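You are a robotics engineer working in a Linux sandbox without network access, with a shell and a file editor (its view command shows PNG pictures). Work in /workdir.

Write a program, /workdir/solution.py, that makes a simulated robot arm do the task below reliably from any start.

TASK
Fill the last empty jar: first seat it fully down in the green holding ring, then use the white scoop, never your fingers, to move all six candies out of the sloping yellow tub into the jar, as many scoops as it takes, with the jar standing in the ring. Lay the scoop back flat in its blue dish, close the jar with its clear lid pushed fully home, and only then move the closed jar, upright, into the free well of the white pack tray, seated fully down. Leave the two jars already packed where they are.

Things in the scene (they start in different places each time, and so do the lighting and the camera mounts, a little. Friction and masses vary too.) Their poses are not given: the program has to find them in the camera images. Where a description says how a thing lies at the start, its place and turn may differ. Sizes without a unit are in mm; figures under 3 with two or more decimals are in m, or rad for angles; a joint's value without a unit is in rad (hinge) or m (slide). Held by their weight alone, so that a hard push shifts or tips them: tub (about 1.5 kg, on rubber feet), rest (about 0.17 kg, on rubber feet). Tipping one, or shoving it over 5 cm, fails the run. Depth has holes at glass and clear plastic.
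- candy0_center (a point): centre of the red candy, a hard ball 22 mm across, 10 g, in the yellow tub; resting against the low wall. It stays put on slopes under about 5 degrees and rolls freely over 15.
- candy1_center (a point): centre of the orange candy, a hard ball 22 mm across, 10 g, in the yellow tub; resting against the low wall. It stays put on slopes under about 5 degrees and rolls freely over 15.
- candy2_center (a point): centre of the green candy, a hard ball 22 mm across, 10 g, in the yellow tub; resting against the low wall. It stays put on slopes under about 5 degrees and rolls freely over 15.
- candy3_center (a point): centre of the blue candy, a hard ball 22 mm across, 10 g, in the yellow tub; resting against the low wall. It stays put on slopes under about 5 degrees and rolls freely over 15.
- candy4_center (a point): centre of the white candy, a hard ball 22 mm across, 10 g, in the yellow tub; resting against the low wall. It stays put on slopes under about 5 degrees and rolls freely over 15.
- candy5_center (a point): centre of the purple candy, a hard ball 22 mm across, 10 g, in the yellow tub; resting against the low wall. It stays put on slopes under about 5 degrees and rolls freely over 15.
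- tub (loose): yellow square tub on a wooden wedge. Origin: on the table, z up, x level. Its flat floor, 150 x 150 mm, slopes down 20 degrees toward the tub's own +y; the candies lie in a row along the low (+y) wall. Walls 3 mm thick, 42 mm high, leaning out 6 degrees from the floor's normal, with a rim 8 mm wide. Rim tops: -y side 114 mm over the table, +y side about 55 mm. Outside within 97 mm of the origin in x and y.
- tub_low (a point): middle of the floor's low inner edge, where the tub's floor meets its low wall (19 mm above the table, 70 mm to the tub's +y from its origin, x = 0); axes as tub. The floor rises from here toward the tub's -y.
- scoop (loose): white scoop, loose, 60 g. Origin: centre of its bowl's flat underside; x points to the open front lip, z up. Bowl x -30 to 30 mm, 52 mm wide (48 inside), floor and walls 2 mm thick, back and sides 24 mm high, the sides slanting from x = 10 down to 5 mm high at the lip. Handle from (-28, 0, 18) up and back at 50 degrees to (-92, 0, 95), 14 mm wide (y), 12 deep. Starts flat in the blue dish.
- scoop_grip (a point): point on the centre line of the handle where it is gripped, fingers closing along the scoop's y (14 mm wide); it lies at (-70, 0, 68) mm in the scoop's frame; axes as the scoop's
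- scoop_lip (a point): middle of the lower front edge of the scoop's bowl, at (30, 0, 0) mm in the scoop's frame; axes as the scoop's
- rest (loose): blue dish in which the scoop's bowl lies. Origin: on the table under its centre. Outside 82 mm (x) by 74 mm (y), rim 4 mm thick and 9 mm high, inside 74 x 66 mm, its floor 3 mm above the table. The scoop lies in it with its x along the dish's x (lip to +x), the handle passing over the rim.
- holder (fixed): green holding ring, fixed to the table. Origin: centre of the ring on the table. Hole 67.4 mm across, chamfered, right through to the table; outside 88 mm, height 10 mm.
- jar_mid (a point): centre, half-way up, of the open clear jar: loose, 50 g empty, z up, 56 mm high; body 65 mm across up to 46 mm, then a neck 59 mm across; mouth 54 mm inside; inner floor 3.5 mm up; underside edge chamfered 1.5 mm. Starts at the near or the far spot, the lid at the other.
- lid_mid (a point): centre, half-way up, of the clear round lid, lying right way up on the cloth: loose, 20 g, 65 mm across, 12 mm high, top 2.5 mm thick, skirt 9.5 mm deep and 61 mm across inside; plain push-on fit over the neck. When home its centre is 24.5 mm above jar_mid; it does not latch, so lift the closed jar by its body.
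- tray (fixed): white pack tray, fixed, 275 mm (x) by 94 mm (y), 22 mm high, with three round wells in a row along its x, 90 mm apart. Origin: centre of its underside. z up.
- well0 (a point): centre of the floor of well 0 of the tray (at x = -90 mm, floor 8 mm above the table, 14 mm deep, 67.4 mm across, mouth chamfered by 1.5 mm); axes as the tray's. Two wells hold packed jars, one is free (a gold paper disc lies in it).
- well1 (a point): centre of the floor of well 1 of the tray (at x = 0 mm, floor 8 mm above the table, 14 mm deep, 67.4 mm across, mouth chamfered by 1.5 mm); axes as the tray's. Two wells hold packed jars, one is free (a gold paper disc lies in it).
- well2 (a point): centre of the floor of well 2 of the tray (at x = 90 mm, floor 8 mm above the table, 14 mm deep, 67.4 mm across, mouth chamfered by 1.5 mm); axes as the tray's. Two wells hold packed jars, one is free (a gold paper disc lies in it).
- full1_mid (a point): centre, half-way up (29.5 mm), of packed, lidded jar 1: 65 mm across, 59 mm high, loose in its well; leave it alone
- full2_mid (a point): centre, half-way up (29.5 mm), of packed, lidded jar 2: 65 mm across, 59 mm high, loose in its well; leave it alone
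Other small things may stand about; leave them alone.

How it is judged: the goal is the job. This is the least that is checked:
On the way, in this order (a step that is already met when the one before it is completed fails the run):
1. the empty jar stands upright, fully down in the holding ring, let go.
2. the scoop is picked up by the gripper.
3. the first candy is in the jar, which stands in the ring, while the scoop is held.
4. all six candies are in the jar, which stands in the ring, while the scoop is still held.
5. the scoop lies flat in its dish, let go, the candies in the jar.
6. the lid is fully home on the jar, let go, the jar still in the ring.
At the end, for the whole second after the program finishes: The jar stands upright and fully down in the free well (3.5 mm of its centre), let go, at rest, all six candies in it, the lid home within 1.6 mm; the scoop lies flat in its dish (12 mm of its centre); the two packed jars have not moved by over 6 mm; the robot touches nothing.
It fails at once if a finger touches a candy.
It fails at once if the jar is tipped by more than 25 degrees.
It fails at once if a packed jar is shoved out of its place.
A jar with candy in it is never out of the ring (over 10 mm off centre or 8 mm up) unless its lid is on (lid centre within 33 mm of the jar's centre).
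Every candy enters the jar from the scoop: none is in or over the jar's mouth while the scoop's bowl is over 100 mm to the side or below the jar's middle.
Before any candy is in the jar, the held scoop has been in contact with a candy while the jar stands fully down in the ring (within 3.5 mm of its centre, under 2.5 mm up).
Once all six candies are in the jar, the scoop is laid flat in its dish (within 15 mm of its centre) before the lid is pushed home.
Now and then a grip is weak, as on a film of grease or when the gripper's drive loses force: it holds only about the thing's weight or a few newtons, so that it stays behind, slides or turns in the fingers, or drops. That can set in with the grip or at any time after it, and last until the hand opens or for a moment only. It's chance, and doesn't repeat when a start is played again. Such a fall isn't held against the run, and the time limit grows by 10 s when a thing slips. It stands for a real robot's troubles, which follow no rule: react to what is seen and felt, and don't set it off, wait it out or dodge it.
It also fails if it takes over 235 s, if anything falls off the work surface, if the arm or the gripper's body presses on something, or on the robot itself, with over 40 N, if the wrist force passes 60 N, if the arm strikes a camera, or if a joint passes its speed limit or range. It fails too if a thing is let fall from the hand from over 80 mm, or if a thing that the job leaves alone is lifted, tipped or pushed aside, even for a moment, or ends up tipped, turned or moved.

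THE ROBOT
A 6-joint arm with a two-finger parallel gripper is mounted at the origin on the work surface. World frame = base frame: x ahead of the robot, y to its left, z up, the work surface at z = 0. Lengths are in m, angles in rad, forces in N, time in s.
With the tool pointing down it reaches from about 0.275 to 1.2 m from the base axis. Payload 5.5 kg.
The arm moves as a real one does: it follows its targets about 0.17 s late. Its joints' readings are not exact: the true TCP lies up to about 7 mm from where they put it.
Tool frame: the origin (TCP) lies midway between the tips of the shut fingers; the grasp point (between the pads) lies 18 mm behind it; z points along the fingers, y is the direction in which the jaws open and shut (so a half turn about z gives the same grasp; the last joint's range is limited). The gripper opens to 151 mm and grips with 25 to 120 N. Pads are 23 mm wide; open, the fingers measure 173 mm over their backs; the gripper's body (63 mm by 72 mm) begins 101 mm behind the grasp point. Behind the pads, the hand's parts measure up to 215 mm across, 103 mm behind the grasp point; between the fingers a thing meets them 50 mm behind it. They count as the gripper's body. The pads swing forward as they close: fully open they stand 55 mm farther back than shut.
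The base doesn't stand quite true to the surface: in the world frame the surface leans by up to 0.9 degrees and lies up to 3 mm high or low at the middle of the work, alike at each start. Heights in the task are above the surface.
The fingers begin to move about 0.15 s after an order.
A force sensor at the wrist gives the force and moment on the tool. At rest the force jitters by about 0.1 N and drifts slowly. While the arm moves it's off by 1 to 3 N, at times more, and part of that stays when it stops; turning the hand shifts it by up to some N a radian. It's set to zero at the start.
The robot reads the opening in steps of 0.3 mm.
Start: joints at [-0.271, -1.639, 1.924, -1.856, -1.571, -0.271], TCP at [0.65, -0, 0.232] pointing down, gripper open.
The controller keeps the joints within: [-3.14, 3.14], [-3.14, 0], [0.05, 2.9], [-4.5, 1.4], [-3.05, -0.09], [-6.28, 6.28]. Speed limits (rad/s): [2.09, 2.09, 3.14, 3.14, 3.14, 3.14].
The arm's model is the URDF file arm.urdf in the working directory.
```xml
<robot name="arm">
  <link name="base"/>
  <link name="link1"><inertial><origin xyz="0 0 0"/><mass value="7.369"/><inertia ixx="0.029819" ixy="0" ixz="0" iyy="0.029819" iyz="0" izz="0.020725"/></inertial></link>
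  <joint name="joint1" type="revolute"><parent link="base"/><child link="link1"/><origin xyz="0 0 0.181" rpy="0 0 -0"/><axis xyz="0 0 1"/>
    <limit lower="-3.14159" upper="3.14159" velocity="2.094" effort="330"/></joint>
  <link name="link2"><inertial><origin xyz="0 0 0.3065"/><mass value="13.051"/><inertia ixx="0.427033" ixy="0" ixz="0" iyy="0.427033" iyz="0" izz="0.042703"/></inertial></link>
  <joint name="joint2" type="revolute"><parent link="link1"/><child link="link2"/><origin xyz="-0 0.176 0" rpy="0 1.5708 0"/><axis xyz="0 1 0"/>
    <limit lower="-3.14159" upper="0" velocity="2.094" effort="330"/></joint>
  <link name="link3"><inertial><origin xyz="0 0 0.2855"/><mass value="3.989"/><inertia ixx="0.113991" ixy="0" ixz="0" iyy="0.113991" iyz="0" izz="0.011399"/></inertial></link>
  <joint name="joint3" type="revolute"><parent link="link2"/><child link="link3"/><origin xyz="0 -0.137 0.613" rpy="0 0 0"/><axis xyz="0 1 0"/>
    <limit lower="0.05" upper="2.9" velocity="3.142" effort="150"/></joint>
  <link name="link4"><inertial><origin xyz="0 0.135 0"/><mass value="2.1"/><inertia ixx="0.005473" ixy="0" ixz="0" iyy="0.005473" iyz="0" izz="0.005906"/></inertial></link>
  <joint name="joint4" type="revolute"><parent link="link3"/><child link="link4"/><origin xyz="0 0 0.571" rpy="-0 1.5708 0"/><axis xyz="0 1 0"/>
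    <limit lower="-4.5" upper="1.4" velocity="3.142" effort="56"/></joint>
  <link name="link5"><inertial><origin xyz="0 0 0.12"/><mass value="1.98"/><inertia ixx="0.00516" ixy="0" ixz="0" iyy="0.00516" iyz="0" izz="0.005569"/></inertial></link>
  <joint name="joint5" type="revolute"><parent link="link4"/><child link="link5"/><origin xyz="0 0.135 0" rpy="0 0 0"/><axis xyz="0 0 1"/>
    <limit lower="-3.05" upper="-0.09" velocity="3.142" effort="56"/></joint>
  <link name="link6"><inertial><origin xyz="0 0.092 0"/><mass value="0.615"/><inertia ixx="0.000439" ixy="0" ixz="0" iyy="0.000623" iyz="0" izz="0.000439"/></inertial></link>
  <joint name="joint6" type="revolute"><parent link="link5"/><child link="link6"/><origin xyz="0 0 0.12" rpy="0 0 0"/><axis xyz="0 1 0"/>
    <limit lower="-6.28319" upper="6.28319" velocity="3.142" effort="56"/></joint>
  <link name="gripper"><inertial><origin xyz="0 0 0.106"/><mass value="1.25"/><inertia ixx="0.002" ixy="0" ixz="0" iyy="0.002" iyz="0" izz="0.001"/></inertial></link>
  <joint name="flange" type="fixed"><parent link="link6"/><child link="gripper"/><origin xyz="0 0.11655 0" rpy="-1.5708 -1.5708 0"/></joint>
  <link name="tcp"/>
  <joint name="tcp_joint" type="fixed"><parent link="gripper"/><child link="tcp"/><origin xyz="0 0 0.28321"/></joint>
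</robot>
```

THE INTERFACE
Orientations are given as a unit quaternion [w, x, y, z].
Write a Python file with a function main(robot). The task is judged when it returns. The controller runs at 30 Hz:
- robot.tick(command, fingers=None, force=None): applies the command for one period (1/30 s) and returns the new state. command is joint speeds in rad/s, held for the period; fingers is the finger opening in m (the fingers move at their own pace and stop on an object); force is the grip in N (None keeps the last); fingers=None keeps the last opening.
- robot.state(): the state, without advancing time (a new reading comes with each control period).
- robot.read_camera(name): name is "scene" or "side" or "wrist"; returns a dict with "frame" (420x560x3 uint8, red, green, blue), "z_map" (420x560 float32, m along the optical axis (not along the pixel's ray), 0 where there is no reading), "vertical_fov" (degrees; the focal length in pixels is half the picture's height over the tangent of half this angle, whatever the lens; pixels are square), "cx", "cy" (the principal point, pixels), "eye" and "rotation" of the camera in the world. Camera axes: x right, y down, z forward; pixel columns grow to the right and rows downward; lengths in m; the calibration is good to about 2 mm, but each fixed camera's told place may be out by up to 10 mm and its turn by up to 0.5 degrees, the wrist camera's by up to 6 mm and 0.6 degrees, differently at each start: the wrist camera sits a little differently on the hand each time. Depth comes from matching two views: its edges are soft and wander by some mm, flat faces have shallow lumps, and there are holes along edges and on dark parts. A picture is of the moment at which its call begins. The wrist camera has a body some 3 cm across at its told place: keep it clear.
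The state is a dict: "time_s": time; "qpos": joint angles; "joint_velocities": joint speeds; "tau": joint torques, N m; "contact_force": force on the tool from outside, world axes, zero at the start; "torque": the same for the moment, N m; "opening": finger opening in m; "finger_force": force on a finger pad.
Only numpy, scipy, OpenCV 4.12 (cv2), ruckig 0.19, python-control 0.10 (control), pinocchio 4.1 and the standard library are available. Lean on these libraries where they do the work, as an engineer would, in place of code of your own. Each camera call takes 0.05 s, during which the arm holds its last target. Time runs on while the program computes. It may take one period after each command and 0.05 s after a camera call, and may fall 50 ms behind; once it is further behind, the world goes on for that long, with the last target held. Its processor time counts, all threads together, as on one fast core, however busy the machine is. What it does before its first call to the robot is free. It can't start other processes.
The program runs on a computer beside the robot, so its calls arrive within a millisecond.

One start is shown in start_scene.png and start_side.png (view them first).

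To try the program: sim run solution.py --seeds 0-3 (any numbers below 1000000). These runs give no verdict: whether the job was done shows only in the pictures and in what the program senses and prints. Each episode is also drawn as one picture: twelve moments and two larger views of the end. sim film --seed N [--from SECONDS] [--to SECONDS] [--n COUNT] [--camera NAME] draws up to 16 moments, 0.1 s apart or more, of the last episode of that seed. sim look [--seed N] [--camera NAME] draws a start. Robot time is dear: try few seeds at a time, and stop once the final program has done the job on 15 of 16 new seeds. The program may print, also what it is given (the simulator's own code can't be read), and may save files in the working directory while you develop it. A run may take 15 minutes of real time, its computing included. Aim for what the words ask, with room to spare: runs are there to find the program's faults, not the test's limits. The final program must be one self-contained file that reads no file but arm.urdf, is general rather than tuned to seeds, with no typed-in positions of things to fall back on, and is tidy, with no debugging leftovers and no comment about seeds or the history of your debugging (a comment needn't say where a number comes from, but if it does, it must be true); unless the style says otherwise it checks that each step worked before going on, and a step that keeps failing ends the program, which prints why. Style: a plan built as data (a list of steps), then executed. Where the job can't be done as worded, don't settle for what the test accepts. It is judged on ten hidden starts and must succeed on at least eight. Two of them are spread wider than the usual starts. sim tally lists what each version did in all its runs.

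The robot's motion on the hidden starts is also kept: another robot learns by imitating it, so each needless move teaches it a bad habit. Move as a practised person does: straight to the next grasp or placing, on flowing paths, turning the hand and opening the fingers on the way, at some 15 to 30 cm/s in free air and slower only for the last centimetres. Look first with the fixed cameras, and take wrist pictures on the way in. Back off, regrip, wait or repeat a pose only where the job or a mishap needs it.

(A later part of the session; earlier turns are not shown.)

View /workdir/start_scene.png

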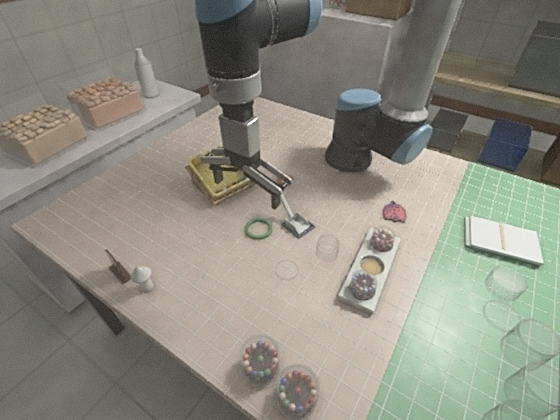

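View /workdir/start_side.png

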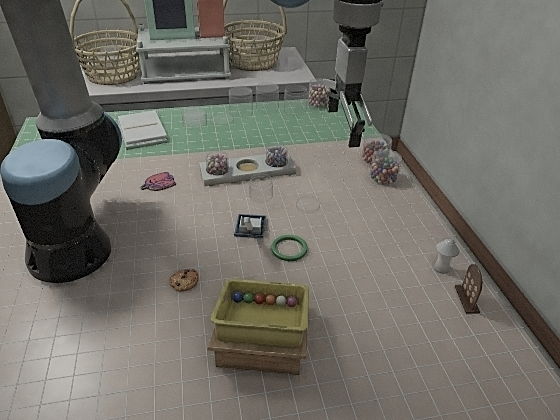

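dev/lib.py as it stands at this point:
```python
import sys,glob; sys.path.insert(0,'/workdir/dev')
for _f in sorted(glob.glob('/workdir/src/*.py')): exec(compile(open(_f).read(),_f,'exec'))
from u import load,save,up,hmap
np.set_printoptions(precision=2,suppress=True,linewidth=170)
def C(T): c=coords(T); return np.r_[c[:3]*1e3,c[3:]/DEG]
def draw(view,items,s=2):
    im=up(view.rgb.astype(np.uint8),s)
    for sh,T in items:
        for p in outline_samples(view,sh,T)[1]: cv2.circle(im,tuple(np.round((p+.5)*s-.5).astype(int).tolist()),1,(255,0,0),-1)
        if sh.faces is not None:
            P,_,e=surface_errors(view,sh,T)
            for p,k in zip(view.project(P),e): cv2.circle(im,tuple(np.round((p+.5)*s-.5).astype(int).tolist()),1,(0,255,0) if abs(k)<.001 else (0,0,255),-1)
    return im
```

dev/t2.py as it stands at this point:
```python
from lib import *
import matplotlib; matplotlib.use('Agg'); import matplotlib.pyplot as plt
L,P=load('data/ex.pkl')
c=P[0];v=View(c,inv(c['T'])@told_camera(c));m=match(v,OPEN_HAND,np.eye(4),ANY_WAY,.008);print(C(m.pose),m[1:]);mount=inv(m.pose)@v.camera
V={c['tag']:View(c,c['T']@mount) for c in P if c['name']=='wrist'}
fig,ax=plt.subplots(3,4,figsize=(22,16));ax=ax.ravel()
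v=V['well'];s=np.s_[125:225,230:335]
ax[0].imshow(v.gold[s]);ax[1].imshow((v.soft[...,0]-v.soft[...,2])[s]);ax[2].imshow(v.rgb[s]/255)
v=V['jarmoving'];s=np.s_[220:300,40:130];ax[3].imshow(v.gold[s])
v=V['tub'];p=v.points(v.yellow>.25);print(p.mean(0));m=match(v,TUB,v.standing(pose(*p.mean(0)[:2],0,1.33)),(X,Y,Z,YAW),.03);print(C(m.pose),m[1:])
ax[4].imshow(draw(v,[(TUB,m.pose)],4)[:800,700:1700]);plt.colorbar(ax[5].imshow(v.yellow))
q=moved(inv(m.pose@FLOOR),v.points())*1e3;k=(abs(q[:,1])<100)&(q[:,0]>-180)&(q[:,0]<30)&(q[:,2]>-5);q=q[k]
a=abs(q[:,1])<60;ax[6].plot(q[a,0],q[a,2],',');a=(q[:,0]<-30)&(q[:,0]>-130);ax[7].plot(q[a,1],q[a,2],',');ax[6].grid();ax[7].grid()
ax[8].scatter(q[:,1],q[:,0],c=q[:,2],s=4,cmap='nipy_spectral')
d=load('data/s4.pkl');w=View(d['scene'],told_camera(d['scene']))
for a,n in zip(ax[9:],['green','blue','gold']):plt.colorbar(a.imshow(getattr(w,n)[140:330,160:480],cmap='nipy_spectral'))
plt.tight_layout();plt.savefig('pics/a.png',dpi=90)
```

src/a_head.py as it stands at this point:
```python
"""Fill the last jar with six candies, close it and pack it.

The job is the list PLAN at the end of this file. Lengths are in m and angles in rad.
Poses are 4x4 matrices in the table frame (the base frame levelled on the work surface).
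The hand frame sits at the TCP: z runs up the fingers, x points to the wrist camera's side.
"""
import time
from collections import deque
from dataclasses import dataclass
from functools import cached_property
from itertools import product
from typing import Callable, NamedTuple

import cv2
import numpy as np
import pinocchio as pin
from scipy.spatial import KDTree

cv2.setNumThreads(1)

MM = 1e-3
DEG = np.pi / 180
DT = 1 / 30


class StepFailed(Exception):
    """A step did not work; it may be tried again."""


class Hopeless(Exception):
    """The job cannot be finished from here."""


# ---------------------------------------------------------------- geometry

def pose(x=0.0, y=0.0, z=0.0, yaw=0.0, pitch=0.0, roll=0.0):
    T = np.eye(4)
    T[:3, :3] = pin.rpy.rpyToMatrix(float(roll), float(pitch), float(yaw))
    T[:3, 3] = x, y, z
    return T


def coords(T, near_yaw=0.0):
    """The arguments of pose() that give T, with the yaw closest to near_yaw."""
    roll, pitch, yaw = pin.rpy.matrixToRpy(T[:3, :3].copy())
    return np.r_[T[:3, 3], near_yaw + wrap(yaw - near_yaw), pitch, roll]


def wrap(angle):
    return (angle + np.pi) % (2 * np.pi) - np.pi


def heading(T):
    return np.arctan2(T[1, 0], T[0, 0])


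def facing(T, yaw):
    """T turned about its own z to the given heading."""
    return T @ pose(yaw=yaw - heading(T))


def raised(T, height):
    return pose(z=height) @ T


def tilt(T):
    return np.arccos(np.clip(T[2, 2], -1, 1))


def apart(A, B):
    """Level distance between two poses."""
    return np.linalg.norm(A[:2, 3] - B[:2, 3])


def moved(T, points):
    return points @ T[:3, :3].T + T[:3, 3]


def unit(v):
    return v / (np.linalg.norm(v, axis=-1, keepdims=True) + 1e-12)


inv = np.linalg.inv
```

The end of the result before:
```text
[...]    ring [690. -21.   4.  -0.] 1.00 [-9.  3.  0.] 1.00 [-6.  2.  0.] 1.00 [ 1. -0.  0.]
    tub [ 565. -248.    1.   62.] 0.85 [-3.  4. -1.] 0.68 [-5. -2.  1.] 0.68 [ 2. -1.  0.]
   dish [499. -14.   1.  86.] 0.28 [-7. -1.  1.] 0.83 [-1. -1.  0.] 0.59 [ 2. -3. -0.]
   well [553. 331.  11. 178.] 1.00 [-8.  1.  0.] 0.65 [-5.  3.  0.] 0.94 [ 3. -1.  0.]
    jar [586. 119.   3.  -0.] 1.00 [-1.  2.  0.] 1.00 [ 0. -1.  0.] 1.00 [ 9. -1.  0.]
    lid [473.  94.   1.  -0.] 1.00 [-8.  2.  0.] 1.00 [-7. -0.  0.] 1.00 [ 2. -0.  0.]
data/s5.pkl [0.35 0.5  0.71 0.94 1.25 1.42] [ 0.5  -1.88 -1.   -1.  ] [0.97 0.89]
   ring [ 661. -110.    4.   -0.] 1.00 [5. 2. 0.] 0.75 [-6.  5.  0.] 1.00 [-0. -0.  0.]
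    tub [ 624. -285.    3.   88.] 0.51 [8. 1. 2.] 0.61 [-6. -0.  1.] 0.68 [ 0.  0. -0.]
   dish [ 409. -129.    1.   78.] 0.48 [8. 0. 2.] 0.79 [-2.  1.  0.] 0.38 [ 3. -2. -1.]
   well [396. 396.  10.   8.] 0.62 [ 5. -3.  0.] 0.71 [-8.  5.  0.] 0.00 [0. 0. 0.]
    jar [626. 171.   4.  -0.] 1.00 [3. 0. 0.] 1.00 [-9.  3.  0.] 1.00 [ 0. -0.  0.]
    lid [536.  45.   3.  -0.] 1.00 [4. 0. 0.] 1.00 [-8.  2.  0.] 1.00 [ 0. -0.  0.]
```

```bash
cd /workdir; cat > src/e_arm.py <<'E'
# ---------------------------------------------------------------- moving

FAST, NEAR, SLOW = 0.27, 0.10, 0.04
TOOL_TO_HAND = pose(roll=np.pi)


class Slipped(StepFailed):
    """The held thing left the fingers, or is about to."""


class Arm:
    """Streams the hand along a queue of poses through a smoothing filter, and works the fingers."""

    WINDOW = np.hanning(13)[1:-1] / np.hanning(13).sum()
    LEAD = 0.08  # the joint targets run this many seconds ahead, against the arm's lag

    def __init__(self, robot):
        self.model = pin.buildModelFromUrdf("arm.urdf")
        self.data = self.model.createData()
        self.tcp = self.model.getFrameId("tcp")
        self.robot = robot
        self.state = robot.state()
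        self.joints = self.sent = np.array(self.state["qpos"])
        self.queue = deque()
        self.recent = deque([coords(self.pose)] * len(self.WINDOW), len(self.WINDOW))
        self.fingers = self.squeeze = self.held_width = None
        self.forces = deque([np.zeros(3)], 6)
        self.bias = np.zeros(3)
        self.ticked = time.process_time()

    def hand_at(self, joints):
        pin.framesForwardKinematics(self.model, self.data, joints)
        return self.data.oMf[self.tcp].homogeneous @ TOOL_TO_HAND

    @property
    def pose(self):
        return self.hand_at(np.array(self.state["qpos"]))

    @property
    def aim(self):
        """The smoothed pose that the hand is following."""
        return pose(*self.WINDOW @ np.array(self.recent))

    @property
    def front(self):
        """The pose from which a new path sets out."""
        return pose(*self.recent[-1])

    @property
    def force(self):
        return self.forces[-1] - self.bias

    @property
    def grip_weak(self):
        return self.state["finger_force"] < 0.5 * self.squeeze

    def tare(self):
        self.bias = np.median(self.forces, axis=0)

    def tick(self):
        self.recent.append(self.queue.popleft() if self.queue else self.recent[-1])
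        goal, joints = self.aim @ TOOL_TO_HAND, self.joints
        for _ in range(3):
            error = pin.log6(pin.SE3(inv(self.hand_at(joints) @ TOOL_TO_HAND) @ goal)).vector
            joints = joints + np.linalg.solve(pin.computeFrameJacobian(self.model, self.data, joints, self.tcp), error)
        speeds = (joints + self.LEAD / DT * (joints - self.joints) - self.sent) / DT
        speeds /= max(1.0, np.max(abs(speeds) / (0.8 * self.model.velocityLimit)))
        self.joints, self.sent = joints, self.sent + speeds * DT
        self.state = self.robot.tick(speeds, fingers=self.fingers, force=self.squeeze)
        self.ticked = time.process_time()
        self.forces.append(np.array(self.state["contact_force"]))
        if self.held_width is not None and self.state["opening"] < self.held_width - 6 * MM:
            self.held_width = None
            raise Slipped("it slipped out of the fingers")

    def keep_moving(self):
        """Called between computations, so that they do not hold up a move under way."""
        if time.process_time() - self.ticked > 0.6 * DT:
            self.tick()

    def plan(self, *vias):
        """Replace what is left of the path by straight legs through (pose, speed) pairs."""
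        points, times = [self.recent[-1]], [0.0]
        for T, speed in vias:
            points.append(coords(T, points[-1][3]))
            step = points[-1] - points[-2]
            times.append(times[-1] + max(np.linalg.norm(step[:3]) / speed,
                                         np.linalg.norm(step[3:]) / (0.45 + 3.5 * speed), 1e-6))
        beats = np.arange(DT, times[-1] + DT, DT)
        self.queue = deque(np.stack([np.interp(beats, times, column) for column in np.transpose(points)], 1))

    def follow(self, *vias, leave=0, each=None):
        """Move through the vias; return, still moving, once no more than leave ticks are queued."""
        self.plan(*vias)
        while len(self.queue) > leave:
            self.tick()
            if each:
                each()

    def settle(self, within=0.5 * MM):
        for _ in range(30):
            if np.linalg.norm((self.pose - self.front)[:3, 3]) < within:
                return
            self.tick()

    def wait(self, seconds):
        for _ in range(round(seconds / DT)):
            self.tick()

    def nudge(self, offset):
        """Shift the hand and its whole path at once."""
        step = np.r_[offset, 0, 0, 0]
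        self.queue = deque(point + step for point in self.queue)
        self.recent.extend([point + step for point in self.recent])

    def halt(self):
        """End a slow move where its aim is now."""
        self.queue.clear()
        self.recent.extend([coords(self.aim, self.recent[-1][3])] * len(self.WINDOW))

    def give_way(self, axes=(1, 1, 1), allowed=3.0):
        """Yield a little to whatever force exceeds the allowed one."""
        force = self.force * axes
        self.nudge(unit(force) * np.clip(np.linalg.norm(force) - allowed, 0, 25) * 0.015 * MM)

    def grasp(self, width, squeeze):
        """Close on a thing of known width, gently over the last millimetres."""
        self.squeeze = squeeze
        self.fingers = width + 4 * MM
        self.wait((self.state["opening"] - self.fingers) / 0.16)
        for _ in range(45):
            self.fingers = max(self.fingers - 1.5 * MM, 0.0)
            self.tick()
            if not self.grip_weak or self.state["opening"] < width - 6 * MM:
                break
        if abs(self.state["opening"] - width) > 6 * MM:
            raise StepFailed("the fingers did not close on it")
        self.fingers, self.held_width = max(width - 0.02, 0.0), width

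    def release(self, opening):
        self.fingers, self.held_width = opening, None
        for _ in range(30):
            self.tick()
            if self.state["opening"] > opening - 5 * MM:
                return

    def press_home(self, goal, push):
        """Lower the hand by feel to about the goal's height; say whether it got there."""
        while self.aim[2, 3] - self.front[2, 3] > 2 * MM:
            self.tick()
        self.tare()
        start, wary = self.front[2, 3], 0
        for _ in range(90):
            left, load = self.aim[2, 3] - goal[2, 3], self.force[2]
            if left < -2.5 * MM or (left < 1.5 * MM and load > push):
                return True
            wary = 8 if load > 2.5 else wary - 1
            speed = 0.012 if start - self.aim[2, 3] < 4.5 * MM else np.clip(8 * (left - 0.3 * MM), 0.004, 0.03)
            if wary > 0:
                speed = 0.004 * np.clip(1 - load / (push + 4), -4, 1)
            self.nudge(-goal[:3, 2] * speed * DT)
            self.give_way(axes=(1, 1, 0), allowed=1.5)
            self.tick()
        return False


E
cat > src/f_job.py <<'E'
# ---------------------------------------------------------------- the job

class Grasp(NamedTuple):
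    hand: np.ndarray  # the hand's pose in the thing's frame
    width: float
    opening: float
    squeeze: float
    depth: float      # how far the hand must rise for the open fingers to clear the thing


def round_grasp(tips, top):
    """From above, on a thing 65 mm across, with the finger tips at a height over its base."""
    return Grasp(pose(z=tips - pad_rise(0.063)), 0.065, 0.085, 30.0, top - tips)


GRASPS = {
    "jar": round_grasp(0.021, 0.059),
    "lid": round_grasp(0.0025, 0.012),
    "scoop": Grasp(GRIP @ pose(z=-0.016), 0.014, 0.036, 80.0, 0.052),
}
CANDIES = 6
LANE_LIMIT = 46.5 * MM


def choose_lane(across):
    """Where across the tub to drive the scoop, so that it takes two candies and its sides hit none."""
    across = np.sort(across)
    options = []
    for first, count in product(range(len(across)), (1, 2)):
        taken = across[first:first + count]
        lane = np.clip(taken.mean(), -LANE_LIMIT, LANE_LIMIT)
        others = np.delete(across, slice(first, first + count))
        pinch = np.r_[abs(taken - lane) - 13 * MM, 37 * MM - abs(others - lane)].clip(0) / (6 * MM)
        options.append((np.sum(pinch ** 2) - 2 * len(taken) + first % 2, lane))
    return min(options)[1]


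class Job:
    """What is known of the scene, and the actions and checks that the plan is made of."""

    def __init__(self, robot):
        self.robot = robot
        self.arm = Arm(robot)
        self.at = {}            # poses of the things, by name
        self.shapes = {"jar": JAR, "lid": LID, "scoop": SCOOP}
        self.held = None        # name of the thing in the hand
        self.in_hand = None     # its pose in the hand frame
        self.way_out = None     # pose to which the hand rises before it may travel
        self.mount = None       # the wrist camera's pose in the hand frame
        self.soundings = []     # the work surface under the TCP in each wrist picture
        self.fixed = {}         # corrections to the fixed cameras' told poses
        self.in_tub = np.linspace(-0.059, 0.059, CANDIES)
        self.poured = 0

    # ---- pictures

    def look(self):
        """A wrist picture.

        The joint readings misjudge the hand's tilt a little. That shows as a difference between the slope of
        the surface within each picture and its slope from picture to picture, and is taken out.
        """
        hand = self.arm.pose
        view = View(self.robot.read_camera("wrist"), hand @ self.mount)
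        self.soundings.append(view.standing(hand))
        spots = np.array(self.soundings)
        steps = np.diff(spots[:, :3, 3], axis=0)
        climbs = np.sum(steps * (spots[1:, :3, 2] + spots[:-1, :3, 2]) / 2, axis=1)
        slope = np.linalg.solve(steps[:, :2].T @ steps[:, :2] + 0.005 * np.eye(2), steps[:, :2].T @ climbs)
        return view.shift(pose(*hand[:3, 3], pitch=-slope[0], roll=slope[1]) @ pose(*-hand[:3, 3]))

    def hand_in(self, view):
        return view.camera @ inv(self.mount)

    def look_around(self):
        shots = {name: self.robot.read_camera(name) for name in self.fixed}
        return [View(shot, self.fixed[name] @ told_camera(shot)) for name, shot in shots.items()] + [self.look()]

    def survey(self):
        """Calibrate the wrist camera on the open hand, tie the fixed cameras to it and find everything."""
        shots = {name: self.robot.read_camera(name) for name in ("scene", "side", "wrist")}
        views = [View(shot, told_camera(shot)) for shot in shots.values()]
        hand, wrist = self.arm.pose, views[-1]
        seen = best_of([match(wrist, OPEN_HAND, hand, ANY_WAY, 0.008)], "hand", 0.7)
        self.mount = inv(seen) @ wrist.camera
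        wrist.camera = hand @ self.mount
        self.soundings = [wrist.standing(hand)]
        for view in views[:2]:
            view.shift(wrist.ground @ inv(view.ground))
        at = self.at
        at["ring"] = find_ring(views)
        for name, view in zip(shots, views[:2]):
            fit = match(view, RING, at["ring"], (X, Y), 0.025)
            if fit.outline > 0.5:
                view.shift(at["ring"] @ inv(fit.pose))
            self.fixed[name] = view.camera @ inv(told_camera(shots[name]))
        at["tub"] = find_tub(views)
        dish = find_dish(views)
        at["dish"] = max((dish @ pose(yaw=k * np.pi / 2) for k in range(4)), key=lambda T: handle_support(views, T))
        at["scoop"] = raised(at["dish"], DISH_FLOOR)
        at.update(find_tray(views))
        middle, packed = pose(*(at["ring"] + at["tray"])[:3, 3] / 2), [at["packed1"], at["packed2"]]
        at["jar"] = find_clear(views, JAR, "jar", middle, packed)
        at["lid"] = find_clear(views, LID, "lid", middle, packed + [at["jar"]])

    def refine(self, view, name, shape, guess, free, least=0.5):
        """Match a thing near its expected pose, trying a wider circle of starts if the first does not fit."""
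        best = None
        for dx, dy in np.vstack([(0, 0), circle(18, 0, 6)[:, :2]]):
            self.arm.keep_moving()
            fit = match(view, shape, guess @ pose(dx, dy), free, 0.012)
            best = max(best or fit, fit, key=lambda f: f.outline + f.surface)
            if best.outline + best.surface > 2 * least:
                return best.pose
        raise StepFailed(f"the {name} is not where it was expected")

    def sight(self, view, name):
        """Update a resting thing's pose from a wrist picture."""
        shape, height, free, least = {
            "ring": (RING, 0, (X, Y), 0.4),
            "well": (DISC, WELL_FLOOR, (X, Y), 0.3),
            "dish": (DISH, 0, (X, Y, YAW), 0.35),
            "tub": (TUB, 0, (X, Y, Z, YAW, PITCH, ROLL), 0.45),
            "scoop": (SCOOP, DISH_FLOOR, ANY_WAY, 0.6),
            "jar": (self.shapes["jar"], 0, (X, Y), 0.6),
            "lid": (LID, 0, (X, Y), 0.6),
        }[name]
        self.at[name] = self.refine(view, name, shape, view.standing(self.at[name], height), free, least)
        return self.at[name]

    def sight_held(self, view):
        """Update the held thing's pose in the hand from a wrist picture."""
        hand, shape = self.hand_in(view), self.shapes[self.held]
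        self.arm.keep_moving()
        fit = match(view, shape, hand @ self.in_hand, ANY_WAY if self.held == "scoop" else (X,), 0.004)
        if fit.outline + fit.surface < 0.7:
            raise Slipped(f"the {self.held} has shifted in the fingers")
        self.in_hand = inv(hand) @ fit.pose

    # ---- free moves

    def obstacles(self, *ignored):
        return KDTree(np.vstack([moved(T, BULK[name]) for name, T in self.at.items()
                                 if name in BULK and name not in (self.held, *ignored)]))

    def roomy_yaw(self, hand, wanted, *ignored):
        """The hand pose turned as close to the wanted yaw as leaves the open fingers room."""
        things, bulk = self.obstacles("ring", *ignored), hand_bulk(GRASPS["jar"].opening)
        bulk = np.vstack([bulk, bulk + (0, 0, 0.03)])
        options = []
        for turn in sorted(np.arange(-90, 91, 15) * DEG, key=abs):
            T = facing(hand, wanted + turn)
            room = things.query(moved(T, bulk), distance_upper_bound=0.018)[0].min()
            if np.isinf(room):
                return T
            options.append((room, T))
        return max(options, key=lambda option: option[0])[1]

    def arc_to(self, goal, arrival=NEAR, arch=0.2):
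        """Vias that rise out of the last place and arch over whatever is in the way, down onto the goal."""
        start, self.way_out = self.arm.front if self.way_out is None else self.way_out, None
        a = coords(start, self.arm.recent[-1][3])
        b = coords(goal, a[3])
        things, bulk = self.obstacles(), hand_bulk(self.arm.held_width or self.arm.fingers)
        if self.held:
            bulk = np.vstack([bulk, moved(self.in_hand, BULK[self.held])])

        def room(points):
            swept = np.vstack([moved(pose(*p), bulk) for p in points])
            return min(things.query(swept, distance_upper_bound=0.02)[0].min(), 0.02)

        needed = room([a, b]) - 2 * MM
        for extra in np.arange(0, 0.2, 0.02):
            controls = np.array([a, a, b, b])
            controls[1:3, 2] = np.maximum((a[2], b[2]), (a[2] + b[2]) / 2 + arch * apart(start, goal) + extra)
            points = BPoly(controls[:, None], (0, 1))(np.linspace(0, 1, 21))
            self.arm.keep_moving()
            if room(points) > needed:
                break
        run = np.r_[0, np.cumsum(np.linalg.norm(np.diff(points[:, :3], axis=0), axis=1))]
        speeds = np.sqrt(np.minimum(0.15 ** 2 + 2.0 * run, arrival ** 2 + 1.4 * (run[-1] - run))).clip(0, FAST)
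        return [(pose(*p), speed) for p, speed in zip(points, speeds)]

    def approach(self, goal, height, lead_in=0.02, each=None):
        """Travel to a height over the goal, and take a wrist picture while still coming down to it."""
        self.arm.follow(*self.arc_to(raised(goal, height + lead_in)), (raised(goal, height), NEAR),
                        leave=2, each=each)
        return self.look()

    # ---- picking and placing

    def pick(self, name, then):
        """Take hold of a thing, with the hand already turned toward what suits the place it goes to."""
        arm, grasp = self.arm, GRASPS[name]
        arm.fingers = grasp.opening
        if name != "scoop":
            now = heading(arm.front)
            wanted = now + wrap(heading(self.seat(name, then) @ grasp.hand) - now) / 2
            if apart(arm.front, self.at[name]) < 0.01:
                wanted = now
            self.at[name] = self.roomy_yaw(self.at[name] @ grasp.hand, wanted, name) @ inv(grasp.hand)
        goal = self.at[name] @ grasp.hand
        if apart(arm.front, goal) < 5 * MM and abs(wrap(heading(goal) - heading(arm.front))) < 10 * DEG:
            vias = []
        else:
            goal = self.sight(self.approach(goal, grasp.depth + 0.012), name) @ grasp.hand
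            vias = [(raised(goal, grasp.depth), NEAR)]
        arm.follow(*vias, (goal, NEAR if grasp.depth > 0.02 else SLOW))
        arm.settle(3 * MM)
        arm.grasp(grasp.width, grasp.squeeze)
        self.held, self.in_hand = name, inv(grasp.hand)
        self.way_out = raised(goal, 0.022)

    def mind_lift(self):
        """A grip that goes weak before the thing has left its place is better renewed there."""
        if self.arm.grip_weak and apart(self.arm.aim @ self.in_hand, self.at[self.held]) < 0.01:
            raise Slipped(f"the grip on the {self.held} is weak")

    def seat(self, name, place):
        """The pose in which a thing rests in a place, turned as suits the hand."""
        now, hand = heading(self.arm.front), GRASPS["jar"].hand
        if place == "dish":
            return self.at["dish"] @ pose(z=DISH_FLOOR)
        if place == "well":
            across = now + wrap(2 * (heading(self.at["tray"]) - now)) / 2
            return facing(self.at["well"], np.clip(now, across - 20 * DEG, across + 20 * DEG))
        if place == "ring":
            wanted = now + wrap(heading(self.at["scoop"]) - now) / 2
            return self.roomy_yaw(self.at["ring"] @ hand, wanted, "jar") @ inv(hand)
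        wanted = heading(self.seat("jar", "well"))
        return self.roomy_yaw(self.at["jar"] @ hand, wanted, "jar", "lid") @ inv(hand) @ pose(z=LID_HOME)

    def put(self, name, place, depth, look_from, push):
        """Carry the held thing to a place, lower it in by sight and feel, and let go."""
        arm = self.arm
        seat = self.seat(name, place)
        view = self.approach(seat @ inv(self.in_hand), look_from, each=self.mind_lift)
        self.sight_held(view)
        before = self.at[place]
        if place == "jar":
            guess = view.standing(facing(before, heading(seat)))
            self.at["jar"] = facing(self.refine(view, "jar", SEATED_JAR, guess, (X, Y), 0.35), heading(before))
        else:
            self.sight(view, place)
        goal = self.at[place] @ inv(before) @ seat @ inv(self.in_hand)
        arm.follow((goal @ pose(z=depth + 0.009), NEAR), (goal @ pose(z=depth + 0.003), SLOW))
        if not arm.press_home(goal, push):
            raise StepFailed(f"the {name} does not go home")
        self.let_go()

    def let_go(self):
        grasp = GRASPS[self.held]
        self.at[self.held], self.held = self.arm.pose @ self.in_hand, None
        self.arm.release(grasp.opening)
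        self.way_out = raised(self.arm.front, grasp.depth)

    def withdraw(self):
        self.arm.follow((raised(self.way_out, 0.04), 0.15))
        self.arm.settle()

    # ---- scooping

    def lip_at(self, frame, ahead, across, up, pitch):
        """The hand pose that puts the scoop's lip at a place in a frame, nose down by pitch."""
        return frame @ pose(ahead, across, up, pitch=pitch) @ inv(self.in_hand @ LIP)

    def scoop_up(self):
        """Drive the scoop down the tub's floor under the candies, and tip it back up the low wall."""
        arm = self.arm
        lane = choose_lane(self.in_tub) if len(self.in_tub) else 0.0
        floor = self.at["tub"] @ FLOOR
        arm.follow(*self.arc_to(self.lip_at(floor, -0.058, lane, 0.062, 4 * DEG), arch=0.12),
                   (self.lip_at(floor, -0.052, np.clip(lane, -0.042, 0.042), 0.04, 4 * DEG), NEAR),
                   leave=2, each=self.mind_lift)
        view = self.look()
        self.sight_held(view)
        floor = self.sight(view, "tub") @ FLOOR
        self.in_tub = find_candies(view, floor, (-0.045, -0.001), (-0.073, 0.073))[:, 1]
        if not len(self.in_tub):
            raise Hopeless(f"the tub is empty, but only {self.poured} candies went into the jar")
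        lane = choose_lane(self.in_tub)
        self.in_tub = self.in_tub[abs(self.in_tub - lane) > 0.025]
        arm.follow((self.lip_at(floor, -0.047, lane, 0.024, 4 * DEG), NEAR),
                   (self.lip_at(floor, -0.038, lane, 0.005, 4 * DEG), NEAR),
                   (self.lip_at(floor, -0.027, lane, 0.0004, 3 * DEG), SLOW))
        arm.tare()
        lift = [(self.lip_at(floor, up * MM * WALL_LEAN - 0.0012, lane, up * MM, pitch * DEG), 0.06)
                for up, pitch in ((4, 0), (13, -7), (22, -14), (31, -21), (40, -27), (50, -32))]
        arm.follow((self.lip_at(floor, -0.005, lane, 0.0004, 3 * DEG), SLOW),
                   (self.lip_at(floor, -0.001, lane, 0.0004, 3 * DEG), 0.02), *lift, each=arm.give_way)
        self.way_out = self.lip_at(floor, 0.004, lane, 0.082, -33 * DEG)

    def pour(self):
        """Carry the scoop to the jar's mouth and tip it; count the candies that it brought."""
        arm = self.arm
        yaw = heading(self.at["tub"])
        arm.follow(*self.arc_to(self.lip_at(facing(self.at["jar"], yaw), -0.022, 0, 0.09, -10 * DEG), 0.08, 0.05),
                   leave=2)
        view = self.look()
        self.sight_held(view)
        load = len(self.candies_in_scoop(view))
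        jar = self.at["jar"] = self.refine(view, "jar", JAR_IN_RING, view.standing(facing(self.at["jar"], yaw)), (X, Y), 0.35)
        if not load:
            return 0
        arm.follow(*[(self.lip_at(jar, -0.014, 0, JAR_TOP + up * MM, pitch * DEG), speed) for up, pitch, speed in (
            (22, -5, 0.07), (12, 1, 0.06), (5, 7, 0.05), (3.5, 13, 0.04), (3, 19, 0.04), (3, 26, 0.04))])
        arm.settle(2 * MM)
        arm.wait(0.2)
        view = self.look()
        if len(self.candies_in_scoop(view)):
            raise StepFailed("candies stay in the scoop")
        self.way_out = raised(arm.front, 0.012)
        return load

    def candies_in_scoop(self, view):
        floor = self.hand_in(view) @ self.in_hand @ pose(z=0.002)
        return find_candies(view, floor, (-0.025, 0.036), (-0.0205, 0.0205))

    def fill(self):
        for _ in range(CANDIES + 2):
            if self.poured >= CANDIES:
                return
            self.scoop_up()
            self.poured += self.pour()
        raise Hopeless("the scoop keeps coming up empty")

    # ---- checks

    def check_seated(self, name, place, tolerance):
        view = self.look()
        height = {"ring": 0, "dish": DISH_FLOOR, "well": WELL_FLOOR}[place]
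        free = ANY_WAY if name == "scoop" else (X, Y)
        self.at[name] = self.refine(view, name, self.shapes[name], view.standing(self.at[name], height), free)
        if apart(self.at[name], self.at[place]) > tolerance:
            raise StepFailed(f"the {name} is not seated in the {place}")

    def check_closed(self):
        view = self.look()
        self.at["jar"] = self.refine(view, "jar", CLOSED_JAR, view.standing(self.at["jar"]), (X, Y))
        self.shapes["jar"] = CLOSED_JAR
        del self.at["lid"]

    def recover(self, failure):
        arm = self.arm
        if self.held and arm.held_width:
            back = self.at[self.held] @ inv(self.in_hand)
            arm.follow((raised(back, 0.012), NEAR), (raised(back, 0.003), SLOW))
            arm.press_home(back, 2.5)
            self.let_go()
        else:
            raise Hopeless(str(failure))


E
cat > src/g_plan.py <<'E'
class Step(NamedTuple):
    title: str
    actions: list  # (method of Job, arguments...), run in order; each raises if it did not work
    tries: int = 4


PLAN = [
    Step("find the things", [(Job.survey,)], tries=3),
    Step("seat the jar in the ring", [
        (Job.pick, "jar", "ring"),
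        (Job.put, "jar", "ring", RING_TOP, 0.022, 2.5),
        (Job.check_seated, "jar", "ring", 2.5 * MM)]),
    Step("scoop the candies into the jar", [
        (Job.pick, "scoop", "dish"),
        (Job.fill,),
        (Job.put, "scoop", "dish", 0.004, 0.03, 1.5),
        (Job.check_seated, "scoop", "dish", 7 * MM)]),
    Step("close the jar", [
        (Job.pick, "lid", "jar"),
        (Job.put, "lid", "jar", 0.0095, 0.04, 5.0),
        (Job.check_closed,)]),
    Step("pack the jar", [
        (Job.pick, "jar", "well"),
        (Job.put, "jar", "well", WELL_DEPTH, 0.03, 2.5),
        (Job.check_seated, "jar", "well", 2.5 * MM)]),
    Step("withdraw", [(Job.withdraw,)]),
]


def execute(job, step):
    for _ in range(step.tries):
        try:
            for action, *arguments in step.actions:
                action(job, *arguments)
            return
        except StepFailed as failure:
            print(f"{step.title}: {failure}")
            job.recover(failure)
    raise Hopeless(f"it failed {step.tries} times")


def main(robot):
    job = Job(robot)
    for step in PLAN:
        try:
            execute(job, step)
        except Hopeless as reason:
            print(f"Stopped at '{step.title}': {reason}")
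            return
    print("The jar is filled, closed and packed.")
E
sed -i 's/^from scipy.spatial import KDTree/from scipy.interpolate import BPoly\nfrom scipy.spatial import KDTree/; s/import Callable, NamedTuple/import NamedTuple/' src/a_head.py
sed -i 's/^MOUTH = /JAR_IN_RING = Shape("clear", JAR.hull, hidden_below=RING_TOP)\nMOUTH = /' src/b_models.py
cat > dev/tail.py <<'E'


# ---- development recorder
import pickle, traceback, sys as _sys
_main=main; _match=match; _fc=find_candies
_L=[];_P=[];_EV=[];_J=[]
def _C(T): c=coords(T); return np.r_[c[:3]*1e3,c[3:]/DEG].round(1).tolist()
def _now(): return round(_L[-1]['time_s'],2) if _L else 0
_N={id(v):k for k,v in list(globals().items()) if isinstance(v,Shape)}
def match(view,shape,T,free,reach=0.015):
    m=_match(view,shape,T,free,reach)
    i=[k for k,p in enumerate(_P) if p['z_map'] is view.depth][0]
    _P[i].setdefault('fits',[]).append((_N.get(id(shape)),T,m.pose,m.outline,m.surface,free));_P[i]['camera']=view.camera
    return m
def find_candies(*a):
    r=_fc(*a);_EV.append((_now(),'candies',(r*1e3).round(1).tolist()));return r
def _wrap(cls,n):
    f=getattr(cls,n)
    def g(self,*a,**k):
        if cls is Job and not _J:_J.append(self)
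        _EV.append((_now(),n,[x for x in a if isinstance(x,str)]))
        r=f(self,*a,**k)
        if n=='sight_held':_EV.append((_now(),'  in_hand',_C(self.in_hand)))
        if n=='press_home':_EV.append((_now(),'  pressed',r,_C(inv(a[0])@self.pose)[:3],self.force.round(1).tolist()))
        return r
    setattr(cls,n,g)
    for s in PLAN:
        s.actions[:]=[(g,*x[1:]) if x[0] is f else x for x in s.actions]
for _n in 'pick put scoop_up pour sight_held recover let_go withdraw'.split():_wrap(Job,_n)
for _n in 'press_home grasp'.split():_wrap(Arm,_n)
class _R:
    def __init__(s,r):s.r=r
    def state(s):return s.r.state()
    def tick(s,c,fingers=None,force=None):
        if '_hook' in globals(): fingers,force=_hook(fingers,force)
        st=s.r.tick(c,fingers=fingers,force=force);_L.append(dict(st,cmd=c,fingers=fingers));return st
    def read_camera(s,n):
        c=s.r.read_camera(n);_P.append(dict(c,name=n,t=_now()));return c
def main(robot):
    try:_main(_R(robot))
    except Exception:traceback.print_exc(file=_sys.stdout)
    finally:
        k=int(_P[0]['eye'][0]*1e6);print('KEY',k)
        pickle.dump((_L,_P,_EV),open('data/run_%d.pkl'%k,'wb'))
E
cat > dev/go.sh <<'E'
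#!/bin/bash
# usage: go.sh seeds [hook file]
cd /workdir; cat src/*.py > solution.py; cat solution.py dev/tail.py $2 > dev/rec.py
sim run dev/rec.py --seeds $1 > data/out.txt 2>&1
awk '/^seed [0-9]+:/{s=$2;sub(":","",s)} /KEY/{print "mv data/run_"$2".pkl data/r"s".pkl"}' data/out.txt | sh
grep -v KEY data/out.txt; cat data/out.txt >> data/all.txt
E
chmod +x dev/go.sh
cat > dev/rep.py <<'E'
from lib import *
import matplotlib; matplotlib.use('Agg'); import matplotlib.pyplot as plt
L,P,EV=load(f'data/r{sys.argv[1]}.pkl');t0,t1=map(float,sys.argv[2:4]) if len(sys.argv)>2 else (0,999)
rows=[(e[0],' '.join(map(str,e[1:]))) for e in EV]
for i,p in enumerate(P[3:],3):
    for f in p.get('fits',[])[:9]:rows.append((p['t'],f'    pic{i} {f[0]} {C(f[2]).round(1)} d{(C(f[2])-C(f[1]))[:3].round(1)} {f[3]:.2f} {f[4]:.2f}'))
for r in sorted(rows,key=lambda r:r[0]):
    if t0<=r[0]<=t1 and not r[1].startswith('sight_held'):print(*r)
L=[l for l in L if t0<=l['time_s']<=t1]
t=np.array([l['time_s'] for l in L]);g=lambda k:np.array([l[k] for l in L])
m=pin.buildModelFromUrdf('arm.urdf');d=m.createData();X_=[]
for q in g('qpos'):pin.framesForwardKinematics(m,d,q);X_.append(C(d.oMf[m.getFrameId('tcp')].homogeneous@TOOL_TO_HAND))
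X_=np.array(X_);fig,ax=plt.subplots(4,1,figsize=(20,11),sharex=True)
ax[0].plot(t,g('contact_force'));ax[1].plot(t,g('opening')*1e3,t,g('finger_force'));ax[2].plot(t,X_[:,2:5]);ax[3].plot(t[1:],np.linalg.norm(np.diff(X_[:,:3],axis=0),axis=1)/np.diff(t))
for e in EV:
    if e[1] in('pick','put','scoop_up','pour','recover') and t0<=e[0]<=t1:ax[3].text(e[0],280,e[1])
for a in ax:a.grid()
plt.tight_layout();plt.savefig('pics/a.png',dpi=80)
print('gaps',[(round(float(a),1),round(float(b),2)) for a,b in zip(t,np.diff(t)) if b>.09])
ims=[]
for i,p in enumerate(P):
    if i>2 and t0<=p['t']<=t1:
        v=View(p,p.get('camera',np.eye(4)));im=p['frame'].copy()
        for f in {f[0]:f for f in sorted(p.get('fits',[]),key=lambda f:f[3]+f[4])}.values():
            if f[0] in globals():
                for q in outline_samples(v,globals()[f[0]],f[2])[1]:cv2.circle(im,tuple(q.round().astype(int).tolist()),0,(255,0,0))
        im=im[:330,100:460].copy() if p['name']=='wrist' else im[90:,100:460].copy();cv2.putText(im,f"{i} t={p['t']}",(4,320),0,.6,(255,255,0),2);ims.append(im)
ims=ims[:30]
if ims:
    ims+=[ims[0]*0]*(-len(ims)%5);save('b',np.vstack([np.hstack(ims[i:i+5]) for i in range(0,len(ims),5)]))
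E
time dev/go.sh 1; python3 dev/rep.py 1 2>&1
```

```text
seed 1: stopped at 8.85 s: the force at the wrist passed 60 N (8.85 s, 0.34 s of it while the program computed)
  peaks (forces smoothed over 0.04 s; joint_speed as a share of its limit): {'wrist_N': 63.04, 'joint_speed': 0.32}
  printed:
seed 1 drawn, picture: /workdir/pics/film_8_1.png
1 run
0 pick ['jar', 'ring']
1.79     pic3 JAR [549.5 162.4   3.7  22.7  -0.9   0.4] d[-0.3  2.4  0. ] 1.00 1.00
2.64 grasp []
3.04 put ['jar', 'ring']
4.74     pic4 JAR [ 659.1 -125.    55.7   55.8   -0.7   -0.2] d[0. 0. 0.] 0.98 0.98
4.74     pic4 RING [ 660.5 -131.3    1.9    0.    -0.4    0.5] d[-1.6  1.5  0. ] 0.93 0.93
4.83   in_hand [0.0, 0.0, -14.2, 0.0, 0.0, 0.0]
5.06 press_home []
6.12   pressed True [0.0, 0.0, 0.4] [-0.2, 0.9, 2.9]
6.12 let_go []
6.42 pick ['scoop', 'dish']
6.42     pic5 JAR [ 660.8 -131.4    2.    56.7   -0.6   -0.1] d[ 0.3 -0.2  0. ] 0.99 0.99
7.78     pic6 SCOOP [502.7 -14.7   4.8  90.8  -1.1  -1.7] d[4.4 1.7 0.6] 0.91 0.73
gaps []

real	1m20.936s
user	0m0.098s
sys	0m0.063s
```

View /workdir/pics/film_8_1.png

View /workdir/pics/a.png

View /workdir/pics/b.png

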